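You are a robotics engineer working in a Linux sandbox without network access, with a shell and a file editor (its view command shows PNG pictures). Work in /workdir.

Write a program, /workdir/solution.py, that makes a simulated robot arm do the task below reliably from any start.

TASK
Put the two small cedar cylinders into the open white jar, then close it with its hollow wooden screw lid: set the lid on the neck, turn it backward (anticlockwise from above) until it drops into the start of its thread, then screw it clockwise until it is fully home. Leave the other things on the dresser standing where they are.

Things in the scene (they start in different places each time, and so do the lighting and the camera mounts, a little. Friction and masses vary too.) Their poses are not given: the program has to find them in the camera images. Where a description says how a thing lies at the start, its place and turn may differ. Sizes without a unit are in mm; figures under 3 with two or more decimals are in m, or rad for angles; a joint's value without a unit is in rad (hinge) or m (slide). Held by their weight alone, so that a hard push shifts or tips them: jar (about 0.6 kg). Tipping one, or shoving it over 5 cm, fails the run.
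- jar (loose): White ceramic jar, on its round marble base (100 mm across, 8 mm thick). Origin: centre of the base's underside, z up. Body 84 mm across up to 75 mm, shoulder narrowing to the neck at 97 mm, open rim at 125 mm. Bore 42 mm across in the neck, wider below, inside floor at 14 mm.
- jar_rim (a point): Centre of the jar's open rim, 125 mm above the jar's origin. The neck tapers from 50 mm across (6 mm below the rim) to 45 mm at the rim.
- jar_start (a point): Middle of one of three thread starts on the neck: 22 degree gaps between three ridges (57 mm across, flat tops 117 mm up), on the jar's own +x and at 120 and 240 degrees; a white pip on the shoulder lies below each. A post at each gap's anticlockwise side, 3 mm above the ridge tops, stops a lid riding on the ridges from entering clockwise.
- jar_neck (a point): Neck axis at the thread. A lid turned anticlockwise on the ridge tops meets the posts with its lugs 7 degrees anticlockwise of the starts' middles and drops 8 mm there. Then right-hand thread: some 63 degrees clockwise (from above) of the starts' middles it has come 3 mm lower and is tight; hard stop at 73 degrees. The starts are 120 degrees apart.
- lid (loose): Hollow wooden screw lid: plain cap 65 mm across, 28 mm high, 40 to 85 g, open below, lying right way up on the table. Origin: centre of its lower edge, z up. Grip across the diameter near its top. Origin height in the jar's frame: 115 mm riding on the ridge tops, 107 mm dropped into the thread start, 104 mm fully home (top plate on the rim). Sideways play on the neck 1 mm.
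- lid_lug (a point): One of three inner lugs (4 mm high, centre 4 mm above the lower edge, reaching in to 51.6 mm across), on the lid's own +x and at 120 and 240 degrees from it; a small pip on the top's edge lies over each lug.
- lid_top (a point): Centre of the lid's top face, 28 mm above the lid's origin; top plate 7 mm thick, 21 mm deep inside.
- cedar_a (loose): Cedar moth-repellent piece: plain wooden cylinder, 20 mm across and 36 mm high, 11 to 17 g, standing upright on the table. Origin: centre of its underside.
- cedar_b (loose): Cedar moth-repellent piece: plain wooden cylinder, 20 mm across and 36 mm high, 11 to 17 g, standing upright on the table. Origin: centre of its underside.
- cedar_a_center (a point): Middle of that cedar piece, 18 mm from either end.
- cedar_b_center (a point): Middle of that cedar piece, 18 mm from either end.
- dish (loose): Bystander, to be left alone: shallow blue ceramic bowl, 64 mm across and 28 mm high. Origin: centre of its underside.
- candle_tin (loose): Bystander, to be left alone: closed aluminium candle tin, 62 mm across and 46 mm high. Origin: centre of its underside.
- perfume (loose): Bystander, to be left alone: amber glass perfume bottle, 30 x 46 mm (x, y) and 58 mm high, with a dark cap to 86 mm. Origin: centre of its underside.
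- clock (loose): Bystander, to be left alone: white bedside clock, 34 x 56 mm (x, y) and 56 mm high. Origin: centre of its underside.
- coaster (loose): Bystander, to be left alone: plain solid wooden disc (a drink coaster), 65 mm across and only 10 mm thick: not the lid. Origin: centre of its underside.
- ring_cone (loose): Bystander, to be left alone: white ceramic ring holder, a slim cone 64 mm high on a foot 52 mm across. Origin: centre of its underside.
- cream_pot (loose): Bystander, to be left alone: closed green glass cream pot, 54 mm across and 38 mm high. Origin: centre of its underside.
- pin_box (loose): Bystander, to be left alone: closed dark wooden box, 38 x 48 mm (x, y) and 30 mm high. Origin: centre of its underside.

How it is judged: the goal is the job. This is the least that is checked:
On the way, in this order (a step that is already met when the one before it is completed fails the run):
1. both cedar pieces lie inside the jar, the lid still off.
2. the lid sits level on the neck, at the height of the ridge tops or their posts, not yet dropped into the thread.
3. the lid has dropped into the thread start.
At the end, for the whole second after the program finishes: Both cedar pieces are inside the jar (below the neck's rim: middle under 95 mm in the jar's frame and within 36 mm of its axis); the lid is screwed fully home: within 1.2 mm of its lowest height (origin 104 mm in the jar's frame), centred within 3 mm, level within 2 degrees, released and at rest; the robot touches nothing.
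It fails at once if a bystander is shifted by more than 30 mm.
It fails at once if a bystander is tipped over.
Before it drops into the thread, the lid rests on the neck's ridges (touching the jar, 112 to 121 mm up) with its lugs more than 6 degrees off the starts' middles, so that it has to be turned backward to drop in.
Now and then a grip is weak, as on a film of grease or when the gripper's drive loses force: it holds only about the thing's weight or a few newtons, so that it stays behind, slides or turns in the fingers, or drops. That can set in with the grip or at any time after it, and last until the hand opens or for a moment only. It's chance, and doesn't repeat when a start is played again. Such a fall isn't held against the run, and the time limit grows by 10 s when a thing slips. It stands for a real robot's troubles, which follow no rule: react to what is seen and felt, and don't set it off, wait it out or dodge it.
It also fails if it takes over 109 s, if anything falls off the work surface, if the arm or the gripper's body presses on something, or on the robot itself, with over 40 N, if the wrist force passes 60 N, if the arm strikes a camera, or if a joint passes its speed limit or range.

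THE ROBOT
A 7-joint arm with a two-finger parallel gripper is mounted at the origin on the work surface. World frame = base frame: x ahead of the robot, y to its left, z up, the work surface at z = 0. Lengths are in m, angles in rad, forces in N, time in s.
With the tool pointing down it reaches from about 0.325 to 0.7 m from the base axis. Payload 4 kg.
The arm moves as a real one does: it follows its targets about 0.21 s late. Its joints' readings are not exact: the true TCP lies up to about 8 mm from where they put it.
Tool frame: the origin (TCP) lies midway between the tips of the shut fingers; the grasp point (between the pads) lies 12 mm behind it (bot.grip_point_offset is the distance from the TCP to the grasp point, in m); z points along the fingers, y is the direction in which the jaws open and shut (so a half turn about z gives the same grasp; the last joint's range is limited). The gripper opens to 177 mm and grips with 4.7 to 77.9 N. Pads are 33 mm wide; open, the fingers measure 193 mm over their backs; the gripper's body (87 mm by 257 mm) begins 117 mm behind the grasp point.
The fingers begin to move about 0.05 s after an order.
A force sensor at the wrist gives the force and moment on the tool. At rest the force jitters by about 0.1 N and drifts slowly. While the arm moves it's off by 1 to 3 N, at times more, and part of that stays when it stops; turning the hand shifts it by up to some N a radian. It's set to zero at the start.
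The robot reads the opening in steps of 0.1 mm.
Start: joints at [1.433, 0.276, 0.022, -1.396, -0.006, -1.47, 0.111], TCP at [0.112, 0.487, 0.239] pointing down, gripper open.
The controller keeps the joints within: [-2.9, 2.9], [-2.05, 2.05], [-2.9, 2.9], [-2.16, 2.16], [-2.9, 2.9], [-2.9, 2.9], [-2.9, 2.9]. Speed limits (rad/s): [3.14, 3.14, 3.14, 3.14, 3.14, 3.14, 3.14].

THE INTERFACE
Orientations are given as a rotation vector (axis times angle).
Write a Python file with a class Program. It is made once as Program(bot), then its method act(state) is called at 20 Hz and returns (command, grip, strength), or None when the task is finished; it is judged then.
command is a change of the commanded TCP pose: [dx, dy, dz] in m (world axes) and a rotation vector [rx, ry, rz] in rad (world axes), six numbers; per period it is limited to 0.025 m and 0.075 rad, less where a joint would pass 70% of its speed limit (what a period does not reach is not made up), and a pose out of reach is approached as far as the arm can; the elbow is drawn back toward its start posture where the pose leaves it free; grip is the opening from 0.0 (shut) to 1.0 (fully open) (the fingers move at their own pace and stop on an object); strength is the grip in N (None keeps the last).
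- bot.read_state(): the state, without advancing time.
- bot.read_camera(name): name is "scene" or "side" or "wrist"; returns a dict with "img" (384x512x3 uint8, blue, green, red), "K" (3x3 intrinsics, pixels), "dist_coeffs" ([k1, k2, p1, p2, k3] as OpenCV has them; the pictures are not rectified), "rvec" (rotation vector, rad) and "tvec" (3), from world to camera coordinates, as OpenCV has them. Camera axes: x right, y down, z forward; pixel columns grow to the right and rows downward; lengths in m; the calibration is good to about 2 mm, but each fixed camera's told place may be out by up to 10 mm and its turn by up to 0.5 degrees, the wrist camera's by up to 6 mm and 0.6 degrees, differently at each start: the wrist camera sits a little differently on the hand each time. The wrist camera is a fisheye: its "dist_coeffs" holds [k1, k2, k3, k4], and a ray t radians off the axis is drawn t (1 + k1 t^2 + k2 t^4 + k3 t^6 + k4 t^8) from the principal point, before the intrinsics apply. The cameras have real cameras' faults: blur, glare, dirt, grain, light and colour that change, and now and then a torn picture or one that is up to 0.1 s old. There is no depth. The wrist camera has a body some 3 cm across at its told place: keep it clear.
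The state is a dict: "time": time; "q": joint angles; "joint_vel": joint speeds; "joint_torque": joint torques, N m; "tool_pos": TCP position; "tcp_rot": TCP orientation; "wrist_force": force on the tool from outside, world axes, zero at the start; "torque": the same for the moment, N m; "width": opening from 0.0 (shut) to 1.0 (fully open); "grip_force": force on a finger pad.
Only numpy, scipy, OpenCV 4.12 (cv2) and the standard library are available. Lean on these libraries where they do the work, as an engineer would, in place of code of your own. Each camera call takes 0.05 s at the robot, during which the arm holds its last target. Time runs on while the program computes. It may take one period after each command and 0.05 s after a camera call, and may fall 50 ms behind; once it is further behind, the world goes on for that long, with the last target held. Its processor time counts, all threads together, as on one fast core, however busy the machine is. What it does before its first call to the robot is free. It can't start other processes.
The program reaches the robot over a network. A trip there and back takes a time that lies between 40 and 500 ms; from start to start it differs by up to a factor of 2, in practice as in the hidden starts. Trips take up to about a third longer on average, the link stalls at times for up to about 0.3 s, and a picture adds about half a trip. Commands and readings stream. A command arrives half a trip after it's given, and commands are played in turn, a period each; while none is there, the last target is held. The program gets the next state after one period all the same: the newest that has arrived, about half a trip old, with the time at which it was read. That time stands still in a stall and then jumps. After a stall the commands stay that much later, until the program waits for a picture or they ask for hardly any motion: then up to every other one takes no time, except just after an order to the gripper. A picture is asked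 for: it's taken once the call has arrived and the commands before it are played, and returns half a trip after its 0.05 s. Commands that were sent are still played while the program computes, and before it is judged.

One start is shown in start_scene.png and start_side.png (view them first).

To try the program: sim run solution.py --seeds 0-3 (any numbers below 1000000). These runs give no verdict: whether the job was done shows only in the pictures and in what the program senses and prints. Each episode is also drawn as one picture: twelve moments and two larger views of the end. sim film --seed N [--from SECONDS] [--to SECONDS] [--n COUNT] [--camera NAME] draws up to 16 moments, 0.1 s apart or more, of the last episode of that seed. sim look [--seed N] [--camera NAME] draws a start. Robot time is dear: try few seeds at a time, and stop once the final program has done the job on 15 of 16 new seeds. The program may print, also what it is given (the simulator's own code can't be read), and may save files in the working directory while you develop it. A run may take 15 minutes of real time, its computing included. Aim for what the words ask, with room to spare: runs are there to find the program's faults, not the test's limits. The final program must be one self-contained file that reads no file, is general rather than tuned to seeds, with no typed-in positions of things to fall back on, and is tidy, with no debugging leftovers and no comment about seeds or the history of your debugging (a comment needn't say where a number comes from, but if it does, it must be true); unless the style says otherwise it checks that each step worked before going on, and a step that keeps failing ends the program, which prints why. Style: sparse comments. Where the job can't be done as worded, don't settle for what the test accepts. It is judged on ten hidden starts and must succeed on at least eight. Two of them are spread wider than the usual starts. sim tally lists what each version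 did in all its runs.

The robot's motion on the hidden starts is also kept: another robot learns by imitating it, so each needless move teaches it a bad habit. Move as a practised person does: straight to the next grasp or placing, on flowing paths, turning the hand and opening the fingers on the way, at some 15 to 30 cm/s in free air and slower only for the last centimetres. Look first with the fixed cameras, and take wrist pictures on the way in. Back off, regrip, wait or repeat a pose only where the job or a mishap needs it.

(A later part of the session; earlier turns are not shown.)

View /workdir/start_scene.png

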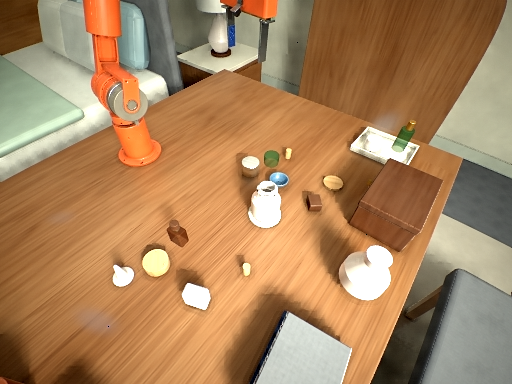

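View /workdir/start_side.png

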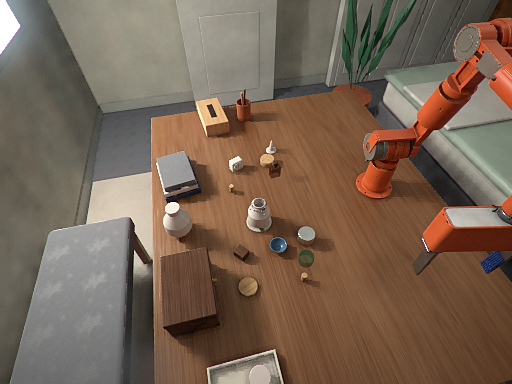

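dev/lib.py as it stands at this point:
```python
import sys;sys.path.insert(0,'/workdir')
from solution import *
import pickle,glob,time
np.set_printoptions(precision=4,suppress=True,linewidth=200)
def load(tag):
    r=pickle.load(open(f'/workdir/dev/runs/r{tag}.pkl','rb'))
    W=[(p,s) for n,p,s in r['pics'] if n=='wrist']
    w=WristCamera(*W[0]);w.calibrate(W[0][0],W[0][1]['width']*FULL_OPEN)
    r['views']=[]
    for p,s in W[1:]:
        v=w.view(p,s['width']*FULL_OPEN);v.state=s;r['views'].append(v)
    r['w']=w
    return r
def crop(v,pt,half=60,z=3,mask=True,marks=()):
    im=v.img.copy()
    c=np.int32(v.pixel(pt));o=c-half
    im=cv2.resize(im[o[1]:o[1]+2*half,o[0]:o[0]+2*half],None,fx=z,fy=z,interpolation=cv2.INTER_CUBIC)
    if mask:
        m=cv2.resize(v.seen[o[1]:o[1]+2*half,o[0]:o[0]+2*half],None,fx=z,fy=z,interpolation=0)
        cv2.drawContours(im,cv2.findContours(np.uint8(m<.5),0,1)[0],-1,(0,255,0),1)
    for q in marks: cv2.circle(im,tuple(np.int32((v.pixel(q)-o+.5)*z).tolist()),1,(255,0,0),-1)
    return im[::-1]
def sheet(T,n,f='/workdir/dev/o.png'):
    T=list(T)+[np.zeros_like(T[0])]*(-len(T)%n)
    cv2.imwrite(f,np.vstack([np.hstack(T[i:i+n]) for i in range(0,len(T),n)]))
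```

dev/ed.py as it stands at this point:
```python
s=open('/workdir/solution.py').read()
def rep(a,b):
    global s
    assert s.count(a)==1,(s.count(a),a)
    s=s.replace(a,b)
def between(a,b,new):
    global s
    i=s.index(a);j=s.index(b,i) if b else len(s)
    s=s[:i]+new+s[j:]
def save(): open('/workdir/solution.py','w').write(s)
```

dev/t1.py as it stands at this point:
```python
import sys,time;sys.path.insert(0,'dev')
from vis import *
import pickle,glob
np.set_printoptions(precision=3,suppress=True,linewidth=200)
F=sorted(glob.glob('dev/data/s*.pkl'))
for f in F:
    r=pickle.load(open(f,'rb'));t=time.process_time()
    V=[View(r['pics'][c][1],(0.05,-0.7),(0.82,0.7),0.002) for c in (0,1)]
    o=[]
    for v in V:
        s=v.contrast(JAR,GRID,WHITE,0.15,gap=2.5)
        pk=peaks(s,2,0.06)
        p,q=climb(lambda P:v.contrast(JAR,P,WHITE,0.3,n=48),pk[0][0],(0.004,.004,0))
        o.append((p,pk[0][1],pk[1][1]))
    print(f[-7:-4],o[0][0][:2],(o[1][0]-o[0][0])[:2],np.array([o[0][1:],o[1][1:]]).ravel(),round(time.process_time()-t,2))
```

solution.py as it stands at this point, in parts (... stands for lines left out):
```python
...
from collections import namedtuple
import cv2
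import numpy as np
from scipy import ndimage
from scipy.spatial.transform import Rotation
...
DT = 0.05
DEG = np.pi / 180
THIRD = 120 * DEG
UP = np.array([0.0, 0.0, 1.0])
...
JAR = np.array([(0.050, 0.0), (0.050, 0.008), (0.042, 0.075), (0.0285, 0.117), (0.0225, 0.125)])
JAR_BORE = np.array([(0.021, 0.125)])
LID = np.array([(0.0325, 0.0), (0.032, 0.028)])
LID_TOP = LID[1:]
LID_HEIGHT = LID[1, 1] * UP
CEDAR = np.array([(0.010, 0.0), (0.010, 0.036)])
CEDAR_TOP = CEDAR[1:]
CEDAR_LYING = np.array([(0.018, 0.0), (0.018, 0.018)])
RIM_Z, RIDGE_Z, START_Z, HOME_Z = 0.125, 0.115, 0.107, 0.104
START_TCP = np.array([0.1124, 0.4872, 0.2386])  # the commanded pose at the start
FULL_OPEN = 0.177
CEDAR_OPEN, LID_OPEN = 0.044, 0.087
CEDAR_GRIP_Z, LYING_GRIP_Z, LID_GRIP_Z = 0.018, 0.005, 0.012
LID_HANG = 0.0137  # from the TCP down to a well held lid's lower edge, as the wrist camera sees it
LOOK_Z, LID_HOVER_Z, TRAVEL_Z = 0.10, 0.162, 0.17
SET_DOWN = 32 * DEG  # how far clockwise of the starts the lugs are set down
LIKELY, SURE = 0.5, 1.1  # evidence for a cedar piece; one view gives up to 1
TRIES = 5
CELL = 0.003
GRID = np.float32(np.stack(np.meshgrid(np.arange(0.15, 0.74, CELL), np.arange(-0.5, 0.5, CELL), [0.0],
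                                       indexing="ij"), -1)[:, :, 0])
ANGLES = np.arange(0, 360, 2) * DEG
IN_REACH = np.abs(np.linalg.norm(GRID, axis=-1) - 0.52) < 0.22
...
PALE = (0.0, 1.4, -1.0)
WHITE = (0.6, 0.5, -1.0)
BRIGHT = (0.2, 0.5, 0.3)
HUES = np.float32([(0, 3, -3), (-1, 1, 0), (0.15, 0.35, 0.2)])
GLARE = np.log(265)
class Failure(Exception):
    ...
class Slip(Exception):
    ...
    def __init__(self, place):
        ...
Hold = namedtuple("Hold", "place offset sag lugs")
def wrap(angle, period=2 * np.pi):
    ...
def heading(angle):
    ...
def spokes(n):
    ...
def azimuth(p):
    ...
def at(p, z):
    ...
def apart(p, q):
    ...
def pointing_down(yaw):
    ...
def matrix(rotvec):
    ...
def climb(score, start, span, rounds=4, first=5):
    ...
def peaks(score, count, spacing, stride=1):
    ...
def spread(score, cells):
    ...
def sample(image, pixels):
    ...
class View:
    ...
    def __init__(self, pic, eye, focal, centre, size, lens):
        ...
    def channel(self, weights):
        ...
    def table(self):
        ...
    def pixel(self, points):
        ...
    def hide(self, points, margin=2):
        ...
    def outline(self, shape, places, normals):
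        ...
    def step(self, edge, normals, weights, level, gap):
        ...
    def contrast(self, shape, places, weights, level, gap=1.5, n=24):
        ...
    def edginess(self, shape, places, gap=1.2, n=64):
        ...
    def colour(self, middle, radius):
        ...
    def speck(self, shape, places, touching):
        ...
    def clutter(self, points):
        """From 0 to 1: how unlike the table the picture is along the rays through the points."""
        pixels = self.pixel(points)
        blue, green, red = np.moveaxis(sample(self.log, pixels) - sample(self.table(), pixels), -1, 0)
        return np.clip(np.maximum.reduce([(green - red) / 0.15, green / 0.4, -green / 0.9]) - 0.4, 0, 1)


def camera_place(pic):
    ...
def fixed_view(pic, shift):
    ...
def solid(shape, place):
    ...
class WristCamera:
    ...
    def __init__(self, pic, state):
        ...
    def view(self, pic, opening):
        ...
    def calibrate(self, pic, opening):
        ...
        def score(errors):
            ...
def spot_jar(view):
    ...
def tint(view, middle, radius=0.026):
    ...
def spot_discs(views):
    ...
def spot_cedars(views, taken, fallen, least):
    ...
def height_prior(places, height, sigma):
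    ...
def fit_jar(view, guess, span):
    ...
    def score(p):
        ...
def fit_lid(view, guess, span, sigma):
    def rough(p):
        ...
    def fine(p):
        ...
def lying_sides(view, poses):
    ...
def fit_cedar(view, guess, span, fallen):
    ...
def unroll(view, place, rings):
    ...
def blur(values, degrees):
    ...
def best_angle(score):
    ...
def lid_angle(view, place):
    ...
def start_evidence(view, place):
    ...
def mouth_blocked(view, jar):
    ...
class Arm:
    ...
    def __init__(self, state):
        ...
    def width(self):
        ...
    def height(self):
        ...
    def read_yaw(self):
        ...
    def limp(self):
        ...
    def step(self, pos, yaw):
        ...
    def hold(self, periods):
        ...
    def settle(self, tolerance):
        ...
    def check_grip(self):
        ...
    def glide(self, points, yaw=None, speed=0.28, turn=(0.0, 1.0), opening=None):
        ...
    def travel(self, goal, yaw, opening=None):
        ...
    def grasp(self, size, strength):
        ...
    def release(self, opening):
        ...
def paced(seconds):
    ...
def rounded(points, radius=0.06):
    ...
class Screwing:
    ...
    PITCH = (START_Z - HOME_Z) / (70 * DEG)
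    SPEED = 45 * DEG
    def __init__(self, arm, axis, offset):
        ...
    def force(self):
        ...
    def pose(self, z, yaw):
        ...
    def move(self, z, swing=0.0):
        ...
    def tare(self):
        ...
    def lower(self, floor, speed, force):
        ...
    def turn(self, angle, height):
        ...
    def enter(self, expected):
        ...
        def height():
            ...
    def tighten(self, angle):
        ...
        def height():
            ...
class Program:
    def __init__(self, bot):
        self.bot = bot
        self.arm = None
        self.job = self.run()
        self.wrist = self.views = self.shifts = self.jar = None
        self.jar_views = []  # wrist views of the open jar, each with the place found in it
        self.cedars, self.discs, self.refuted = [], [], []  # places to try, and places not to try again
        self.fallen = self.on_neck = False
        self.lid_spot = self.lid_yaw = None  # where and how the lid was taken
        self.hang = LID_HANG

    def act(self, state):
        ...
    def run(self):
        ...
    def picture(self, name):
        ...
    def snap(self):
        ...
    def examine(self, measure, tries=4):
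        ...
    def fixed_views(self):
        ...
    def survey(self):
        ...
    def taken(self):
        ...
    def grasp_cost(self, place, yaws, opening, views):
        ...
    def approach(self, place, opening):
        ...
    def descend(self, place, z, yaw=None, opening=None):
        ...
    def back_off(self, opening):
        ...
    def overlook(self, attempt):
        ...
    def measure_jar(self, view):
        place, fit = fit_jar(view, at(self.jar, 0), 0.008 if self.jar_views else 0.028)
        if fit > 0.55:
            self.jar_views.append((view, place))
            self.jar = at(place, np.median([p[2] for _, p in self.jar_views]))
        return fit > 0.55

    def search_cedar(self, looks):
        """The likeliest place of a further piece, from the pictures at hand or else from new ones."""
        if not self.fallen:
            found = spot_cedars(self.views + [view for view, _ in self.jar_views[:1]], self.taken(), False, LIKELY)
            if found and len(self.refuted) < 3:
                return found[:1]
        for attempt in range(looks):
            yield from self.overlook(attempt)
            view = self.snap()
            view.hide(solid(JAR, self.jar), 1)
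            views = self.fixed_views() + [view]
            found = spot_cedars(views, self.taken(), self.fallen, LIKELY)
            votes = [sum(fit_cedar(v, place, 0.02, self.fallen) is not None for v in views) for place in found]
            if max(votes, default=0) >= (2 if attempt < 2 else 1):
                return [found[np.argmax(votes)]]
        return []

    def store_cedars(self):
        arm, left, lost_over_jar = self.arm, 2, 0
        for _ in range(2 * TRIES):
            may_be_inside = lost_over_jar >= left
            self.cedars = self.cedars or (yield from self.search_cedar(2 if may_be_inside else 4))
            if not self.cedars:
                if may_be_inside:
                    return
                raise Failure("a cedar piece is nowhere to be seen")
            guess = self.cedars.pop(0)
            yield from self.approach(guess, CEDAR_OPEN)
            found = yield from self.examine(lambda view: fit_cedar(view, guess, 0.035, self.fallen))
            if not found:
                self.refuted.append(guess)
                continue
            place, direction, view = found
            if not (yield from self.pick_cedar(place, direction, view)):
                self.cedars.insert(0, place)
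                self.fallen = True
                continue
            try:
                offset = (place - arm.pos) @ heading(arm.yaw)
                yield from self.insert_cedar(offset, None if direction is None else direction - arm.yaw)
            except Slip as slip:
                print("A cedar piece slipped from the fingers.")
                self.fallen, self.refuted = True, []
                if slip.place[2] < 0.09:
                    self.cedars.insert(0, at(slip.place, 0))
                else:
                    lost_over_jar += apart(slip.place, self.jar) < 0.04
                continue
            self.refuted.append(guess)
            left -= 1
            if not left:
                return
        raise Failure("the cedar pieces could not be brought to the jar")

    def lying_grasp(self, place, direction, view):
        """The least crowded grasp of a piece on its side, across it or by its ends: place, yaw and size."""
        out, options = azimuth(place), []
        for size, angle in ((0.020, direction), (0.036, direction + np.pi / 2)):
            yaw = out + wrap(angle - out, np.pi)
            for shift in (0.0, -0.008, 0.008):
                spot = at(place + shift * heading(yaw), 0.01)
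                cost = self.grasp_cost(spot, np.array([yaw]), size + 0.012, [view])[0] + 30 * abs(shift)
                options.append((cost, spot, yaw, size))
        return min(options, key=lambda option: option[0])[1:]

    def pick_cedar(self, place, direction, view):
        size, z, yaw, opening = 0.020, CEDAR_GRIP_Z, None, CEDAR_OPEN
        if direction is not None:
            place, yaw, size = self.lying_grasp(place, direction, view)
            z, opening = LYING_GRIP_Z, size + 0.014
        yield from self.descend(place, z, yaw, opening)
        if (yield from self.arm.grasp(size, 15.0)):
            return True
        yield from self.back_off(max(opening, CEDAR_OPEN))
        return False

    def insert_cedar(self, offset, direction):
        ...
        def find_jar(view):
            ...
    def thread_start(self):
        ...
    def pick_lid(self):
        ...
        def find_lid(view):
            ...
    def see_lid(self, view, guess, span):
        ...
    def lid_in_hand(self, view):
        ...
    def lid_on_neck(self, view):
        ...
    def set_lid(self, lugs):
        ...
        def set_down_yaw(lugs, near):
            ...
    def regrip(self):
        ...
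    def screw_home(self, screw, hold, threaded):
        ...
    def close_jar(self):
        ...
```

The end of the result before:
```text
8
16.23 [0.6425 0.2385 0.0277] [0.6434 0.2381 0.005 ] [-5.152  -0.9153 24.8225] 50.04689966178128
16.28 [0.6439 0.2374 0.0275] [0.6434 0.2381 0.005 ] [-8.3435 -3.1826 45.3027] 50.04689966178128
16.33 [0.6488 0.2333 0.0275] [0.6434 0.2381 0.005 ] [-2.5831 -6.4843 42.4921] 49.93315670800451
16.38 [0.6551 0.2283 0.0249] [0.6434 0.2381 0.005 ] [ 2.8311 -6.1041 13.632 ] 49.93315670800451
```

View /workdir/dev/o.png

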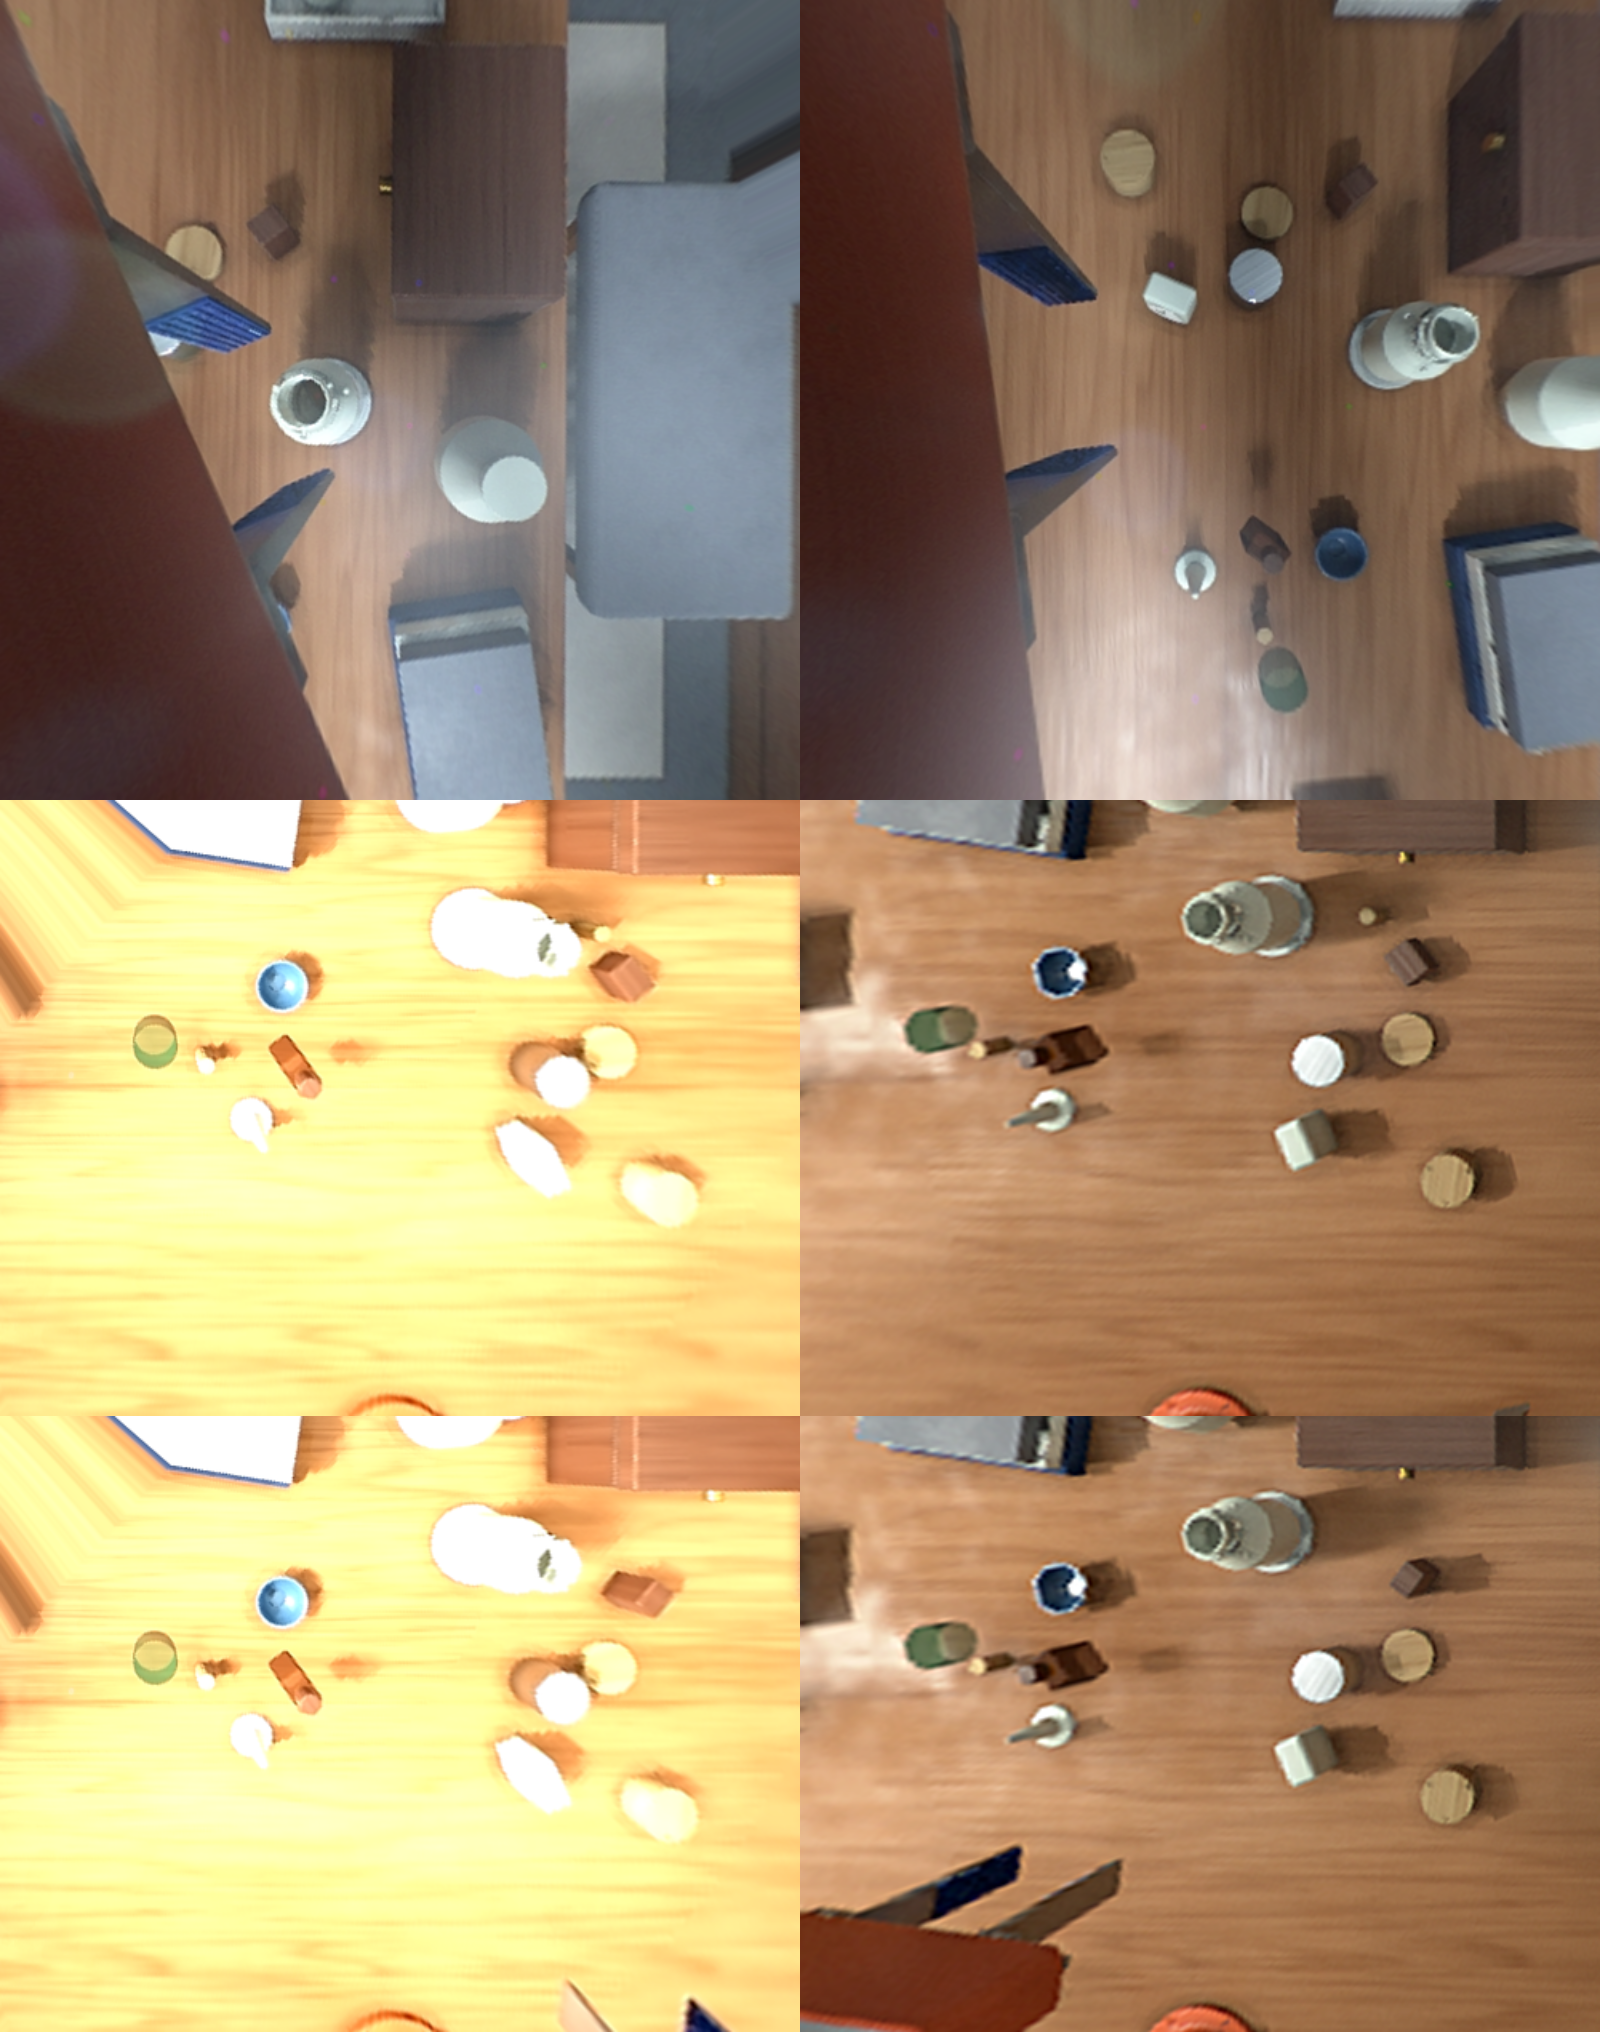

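```bash
cd /workdir/dev && cat > t9.py <<'E'
from lib import *
T=[]
for tag,t0 in [('118a',15.1),('103a',30.5),('108a',24.3),('114i',20.6),('118a',4.5),('111g',23.5),('115x',16.8),('117i',19)]:
    r=load(tag)
    v=min(r['views'],key=lambda v:abs(v.state['time']-t0))
    c=at(v.state['tool_pos'],.0)
    T.append(crop(v,c,90,2))
    rel=v.log-v.table()
    b,g,rd=np.moveaxis(rel,-1,0)
    im=v.img
    for m in (np.clip(np.maximum.reduce([(g-rd)/.15,g/.4,-g/.9])-.4,0,1), np.clip(-g/1.2,0,1), np.clip((b-g)/.5+.5,0,1), np.clip((g-rd)/.5+.5,0,1)):
        v.img=np.uint8(np.dstack([m]*3)*255); T.append(crop(v,c,90,2))
sheet(T,5)
E
python t9.py
```

View /workdir/dev/o.png

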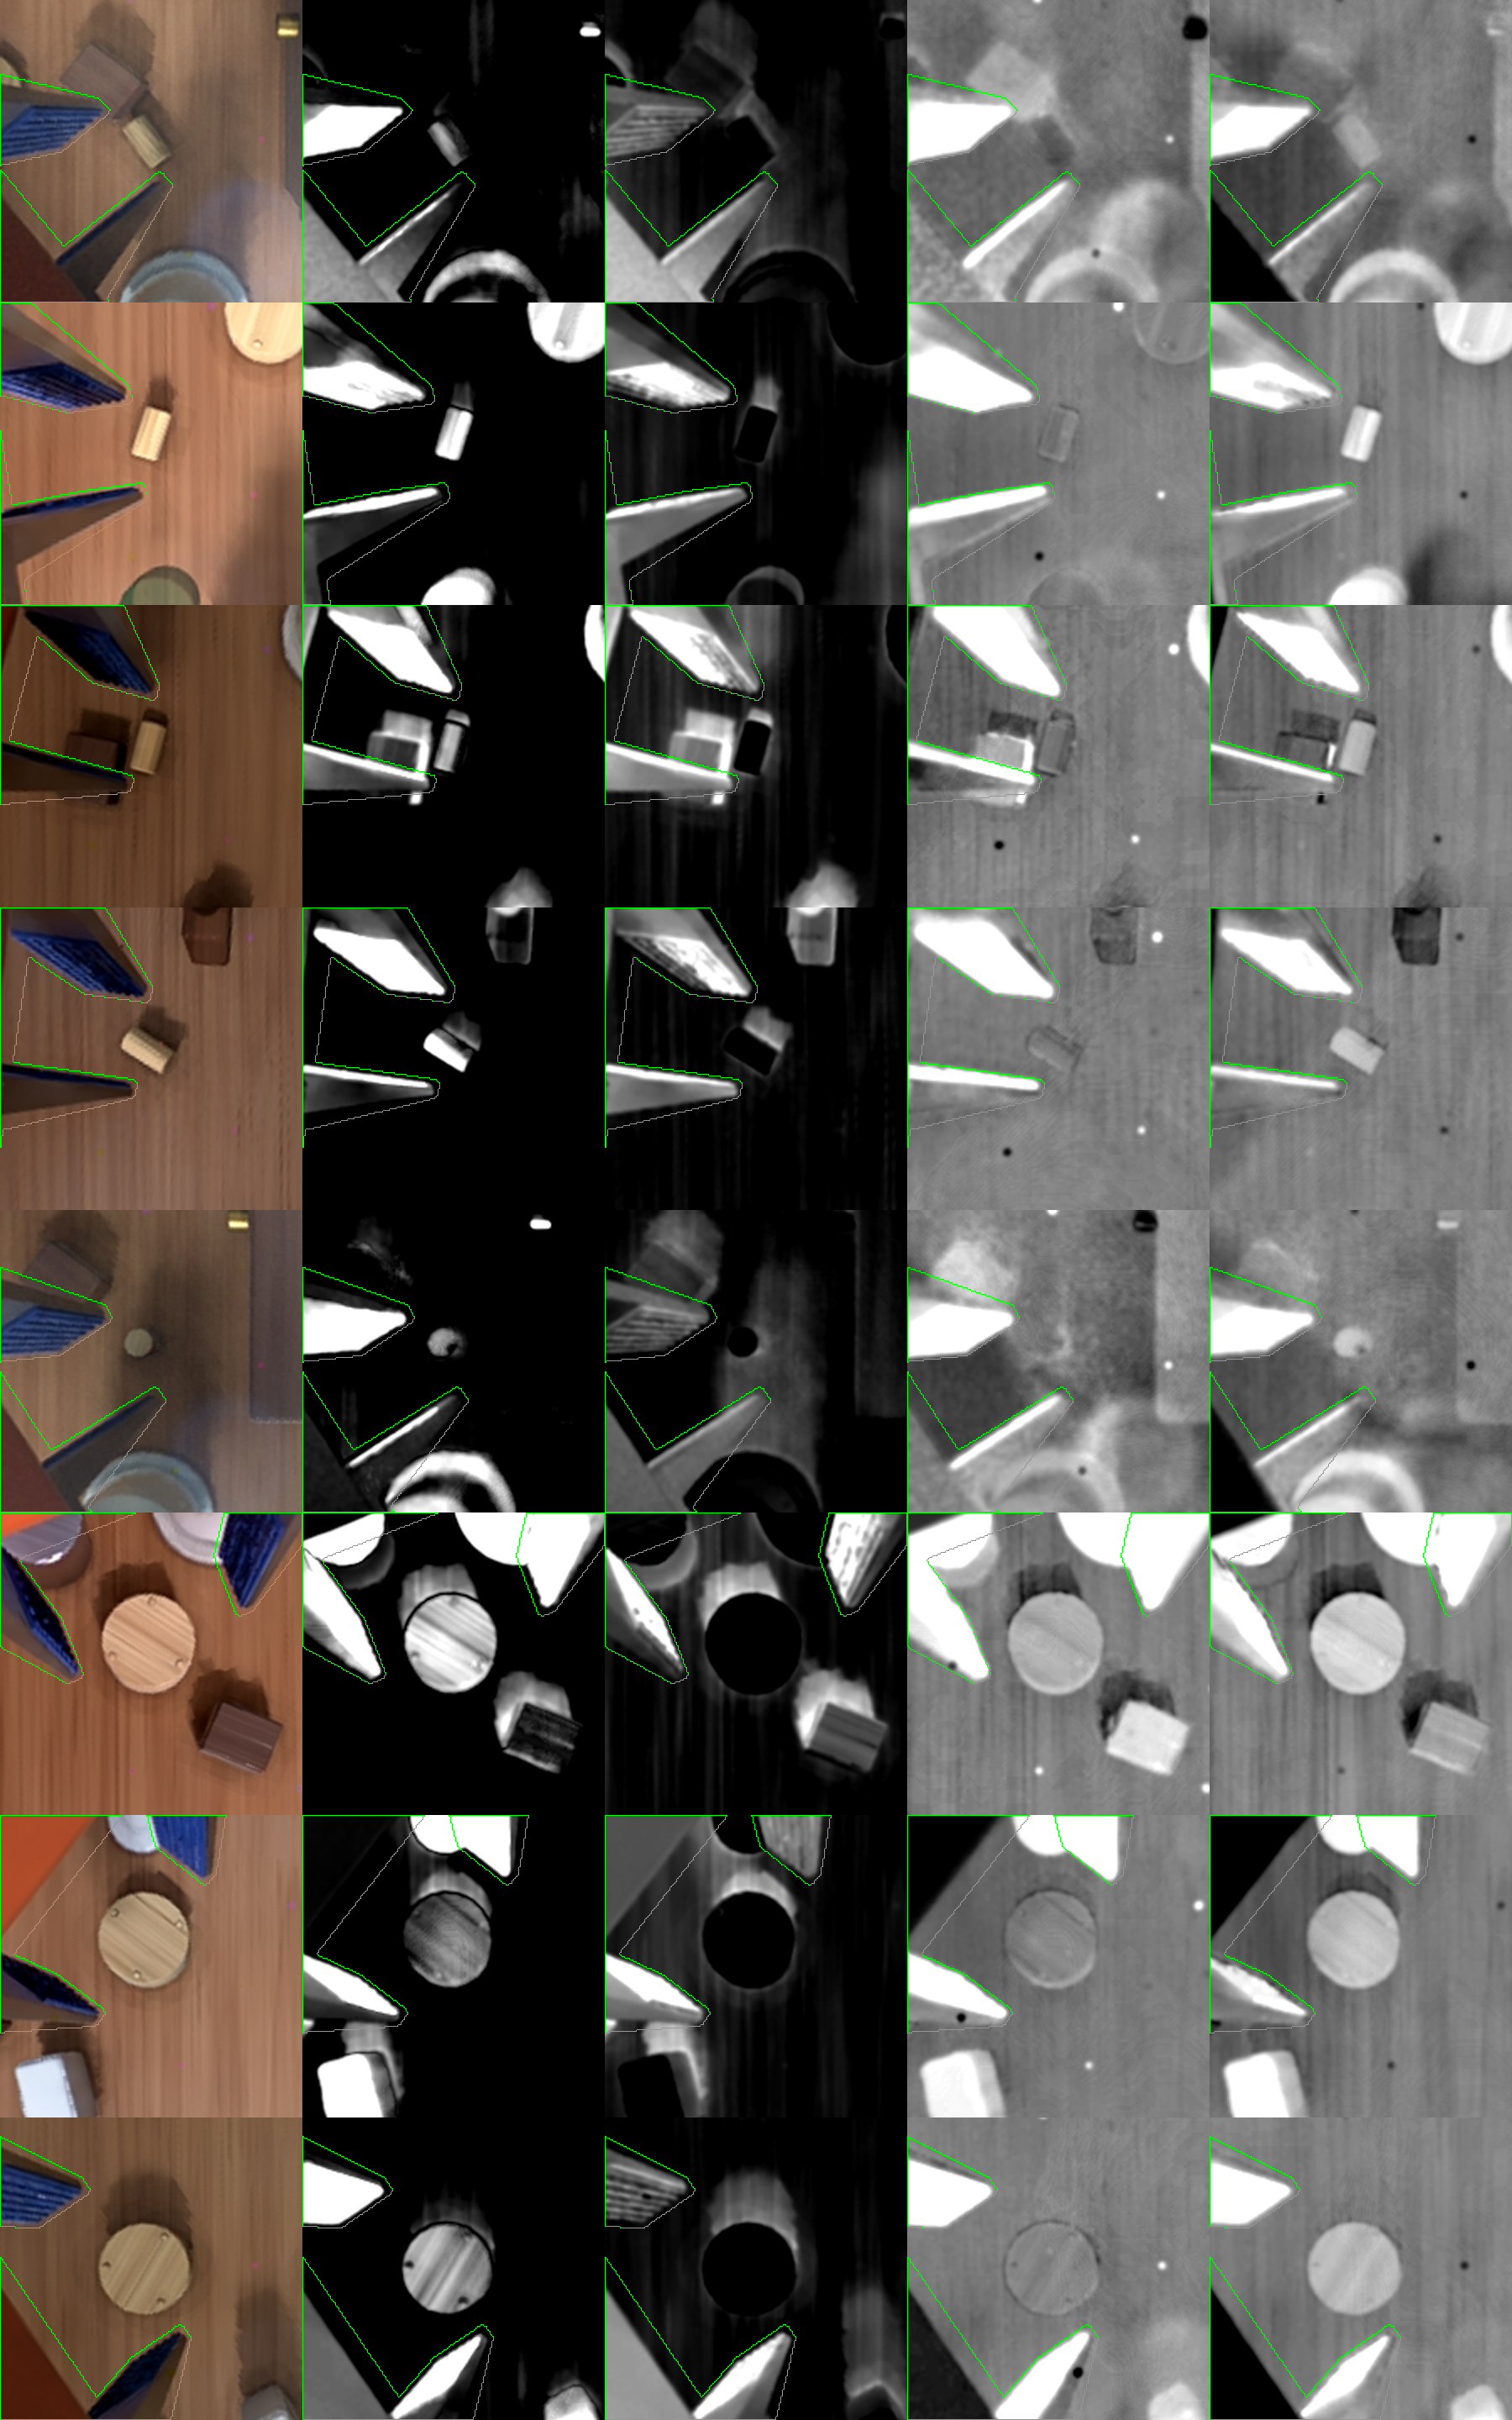

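```bash
cd /workdir/dev && python - <<'E'
from ed import *
rep("""        return np.clip(np.maximum.reduce([(green - red) / 0.15, green / 0.4, -green / 0.9]) - 0.4, 0, 1)
""","""        signs = [(green - red) / 0.15, (blue - green) / 0.14, green / 0.4, -green / 0.8]
        return np.clip(np.maximum.reduce(signs) - 0.4, 0, 1)
""")
rep("""                cost = self.grasp_cost(spot, np.array([yaw]), size + 0.012, [view])[0] + 30 * abs(shift)
                options.append((cost, spot, yaw, size))
""","""                costs = [self.grasp_cost(spot, np.array([yaw]), size + 0.012, v)[0] for v in ([view], self.views)]
                options.append((np.mean(costs) + 30 * abs(shift), spot, yaw, size))
""")
between("    def search_cedar","        for attempt in range(looks):",'''    def search_cedar(self, untouched, looks):
        """The likeliest place of a further piece: from the pictures at hand if it has not moved, else from new ones."""
        if untouched and len(self.refuted) < 2:
            views = self.views + [view for view, _ in self.jar_views[:1]]
            found = spot_cedars(views, self.taken() + [(p, 0.02) for p in self.emptied], False, LIKELY)
            if found:
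                return found[:1]
''')
between("    def store_cedars","    def lying_grasp",'''    def store_cedars(self):
        arm, left = self.arm, 2
        lost = []  # for each piece that got away: whether that was over the jar's mouth
        last_seen = []
        for _ in range(2 * TRIES):
            untouched = len(lost) < left and not last_seen
            may_be_inside = not untouched and all(lost)
            places = last_seen or self.cedars or (yield from self.search_cedar(untouched, 2 if may_be_inside else 4))
            if not places:
                if may_be_inside:
                    return
                raise Failure("a cedar piece is nowhere to be seen")
            guess = places.pop(0)
            yield from self.approach(guess, CEDAR_OPEN)
            found = yield from self.examine(lambda view: fit_cedar(view, guess, 0.035, self.fallen))
            if not found:
                self.refuted.append(guess)
                continue
            place, direction, view = found
            self.emptied.append(guess)
            if not untouched:
                lost.remove(min(lost))
            try:
                yield from self.pick_cedar(place, direction, view)
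                offset = (place - arm.pos) @ heading(arm.yaw)
                yield from self.insert_cedar(offset, None if direction is None else direction - arm.yaw)
            except Slip as slip:
                print("A cedar piece slipped from the fingers.")
                self.fallen, self.refuted = True, []
                lost.append(apart(slip.place, self.jar) < 0.04)
                last_seen = [at(slip.place, 0)] if slip.place[2] < 0.09 else []
                continue
            left -= 1
            if not left:
                return
        raise Failure("the cedar pieces could not be brought to the jar")

''')
rep("""        if (yield from self.arm.grasp(size, 15.0)):
            return True
        yield from self.back_off(max(opening, CEDAR_OPEN))
        return False
""","""        if not (yield from self.arm.grasp(size, 15.0)):
            yield from self.back_off(max(opening, CEDAR_OPEN))
            raise Slip(place)
""")
rep("""        self.cedars, self.discs, self.refuted = [], [], []  # places to try, and places not to try again
""","""        self.cedars, self.discs = [], []  # places to try
        self.refuted, self.emptied = [], []  # places where nothing was found, and where a piece was taken
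""")
save()
E
cat > t10.py <<'E'
from lib import *
class B: pass
for tag,t0 in [('118a',15.1),('103a',30.5),('108a',24.3),('114i',20.6)]:
    r=load(tag)
    v=min(r['views'],key=lambda v:abs(v.state['time']-t0))
    F=[p for n,p,s in r['pics'] if n!='wrist']
    vs=[fixed_view(p,0) for p in F[:2]]; (a,_),(b,_)=[spot_jar(x) for x in vs]
    for x,s in zip(vs,[(b-a)/2,(a-b)/2]): x.eye=x.eye+s
    P=Program(None);P.views=vs;P.jar=r['jar']
    pl,d,_=fit_cedar(v,at(v.state['tool_pos'],0),.035,True)
    print(tag,pl,P.lying_grasp(pl,d,v))
    out=azimuth(pl)
    for size,angle in ((.02,d),(.036,d+np.pi/2)):
        yaw=out+wrap(angle-out,np.pi)
        print(size,[[round(P.grasp_cost(at(pl+sh*heading(yaw),.01),np.array([yaw]),size+.012,x)[0],2) for x in ([v],vs)] for sh in (0,-.008,.008)])
E
python t10.py; cat k.py; python k.py 'data/s*.pkl' 2>&1 | tail -25
```

```text
118a [0.637  0.2336 0.    ] (array([0.637 , 0.2336, 0.01  ]), np.float64(-0.9490227807719169), 0.02)
0.02 [[np.float64(1.54), np.float64(1.92)], [np.float64(1.63), np.float64(2.08)], [np.float64(2.22), np.float64(1.92)]]
0.036 [[np.float64(3.12), np.float64(3.16)], [np.float64(3.9), np.float64(3.1)], [np.float64(2.25), np.float64(2.87)]]
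103a [0.4284 0.0823 0.    ] (array([0.4284, 0.0823, 0.01  ]), np.float64(-0.31088677301149037), 0.036)
0.02 [[np.float64(0.95), np.float64(0.54)], [np.float64(0.77), np.float64(0.54)], [np.float64(0.91), np.float64(0.53)]]
0.036 [[np.float64(0.73), np.float64(0.25)], [np.float64(0.83), np.float64(0.26)], [np.float64(0.81), np.float64(0.26)]]
108a [ 0.4548 -0.1181  0.    ] (array([ 0.4624, -0.1205,  0.01  ]), np.float64(-0.3108867730114905), 0.036)
0.02 [[np.float64(3.83), np.float64(3.03)], [np.float64(4.68), np.float64(3.17)], [np.float64(3.2), np.float64(2.81)]]
0.036 [[np.float64(2.57), np.float64(0.55)], [np.float64(3.51), np.float64(0.69)], [np.float64(1.61), np.float64(0.32)]]
114i [0.4757 0.1049 0.    ] (array([0.4757, 0.1049, 0.01  ]), np.float64(0.998110165984257), 0.036)
0.02 [[np.float64(1.78), np.float64(0.41)], [np.float64(2.21), np.float64(0.4)], [np.float64(1.58), np.float64(0.44)]]
0.036 [[np.float64(0.6), np.float64(0.47)], [np.float64(0.4), np.float64(0.46)], [np.float64(1.4), np.float64(0.5)]]
from lib import *
import solution
T=[]
class Bot:
    def __init__(s,r): s.r=r;s.n={}
    def read_camera(s,n):
        L=[p for p in s.r['pics'] if p[0]==n];i=s.n.get(n,0);s.n[n]=i+1;s.last=L[min(i,len(L)-1)];return s.last[1]
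    def read_state(s): return s.last[2]
for f in sorted(glob.glob(sys.argv[1])):
    r=pickle.load(open(f,'rb'));P=Program(Bot(r));P.arm=Arm(r['pics'][0][2]);t=time.process_time();P.survey();t=time.process_time()-t
    tot=sum(spread(v.speck(CEDAR,GRID,1),7) for v in P.views)
    for p,q in P.taken(): tot[apart(GRID,p)<q]=0
    print(f[-8:-4],len(P.discs),len(P.cedars),np.round([s for _,s in peaks(tot,4,.035)],2),P.bot.n,round(t,2))
    row=[]
    for p,o in [(P.discs[0],LID_OPEN)]+[(c,CEDAR_OPEN) for c in P.cedars]:
        yaws=azimuth(p)+np.arange(-85,86,5)*DEG;y=yaws[P.grasp_cost(at(p,.025),yaws,o,P.views).argmin()]
        ims=[]
        for v in P.views:
            c=v.pixel(at(p,.025));im=cv2.resize(cv2.getRectSubPix(v.img,(80,80),tuple(c.tolist())),None,fx=1.5,fy=1.5)
            for sd in (-1,1):
                q=[at(p,.025)+a*heading(y)+sd*b*heading(y+np.pi/2) for a,b in ((-.016,o/2),(.016,o/2),(.016,o/2+.008),(-.016,o/2+.008))]
                cv2.polylines(im,[np.int32((v.pixel(q)-c+40)*1.5)],True,(255,0,0))
            ims.append(im)
        row.append(np.vstack(ims))
    T.append(np.hstack(row+[np.zeros((240,8,3),np.uint8)]))
sheet(T,4)
s006 3 2 [1.76 1.4  0.37 0.36] {'wrist': 1, 'scene': 1, 'side': 1} 1.34
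s007 3 2 [1.83 1.42 0.72 0.47] {'wrist': 1, 'scene': 1, 'side': 1} 1.19
s008 4 2 [1.83 1.59 0.37 0.3 ] {'wrist': 1, 'scene': 1, 'side': 1} 1.12
s009 2 2 [1.75 1.71 0.69 0.31] {'wrist': 1, 'scene': 1, 'side': 1} 1.38
s010 3 2 [1.47 1.2  0.39 0.37] {'wrist': 1, 'scene': 1, 'side': 1} 1.22
s011 2 1 [1.59 0.91 0.54 0.35] {'wrist': 1, 'scene': 1, 'side': 1} 0.94
s012 4 2 [1.91 1.88 0.72 0.53] {'wrist': 1, 'scene': 1, 'side': 1} 1.03
s013 2 2 [1.7  1.35 0.49 0.49] {'wrist': 1, 'scene': 1, 'side': 1} 1.03
s014 3 2 [1.72 1.53 0.6  0.58] {'wrist': 1, 'scene': 1, 'side': 1} 1.02
s015 2 2 [1.68 1.62 0.51 0.5 ] {'wrist': 1, 'scene': 1, 'side': 1} 0.85
s016 2 2 [1.74 1.63 0.49 0.48] {'wrist': 1, 'scene': 1, 'side': 1} 1.08
s017 3 2 [1.85 1.75 0.36 0.32] {'wrist': 1, 'scene': 1, 'side': 1} 1.12
s018 3 2 [1.75 1.47 0.48 0.47] {'wrist': 1, 'scene': 1, 'side': 1} 1.07
s019 3 2 [1.73 1.49 0.38 0.25] {'wrist': 1, 'scene': 1, 'side': 1} 1.08
Traceback (most recent call last):
  File "/workdir/dev/k.py", line 26, in <module>
    sheet(T,4)
    ~~~~~^^^^^
  File "/workdir/dev/lib.py", line 25, in sheet
    cv2.imwrite(f,np.vstack([np.hstack(T[i:i+n]) for i in range(0,len(T),n)]))
                  ~~~~~~~~~^^^^^^^^^^^^^^^^^^^^^^^^^^^^^^^^^^^^^^^^^^^^^^^^^^
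ValueError: all the input array dimensions except for the concatenation axis must match exactly, but along dimension 1, the array at index 0 has size 1112 and the array at index 1 has size 1352
```

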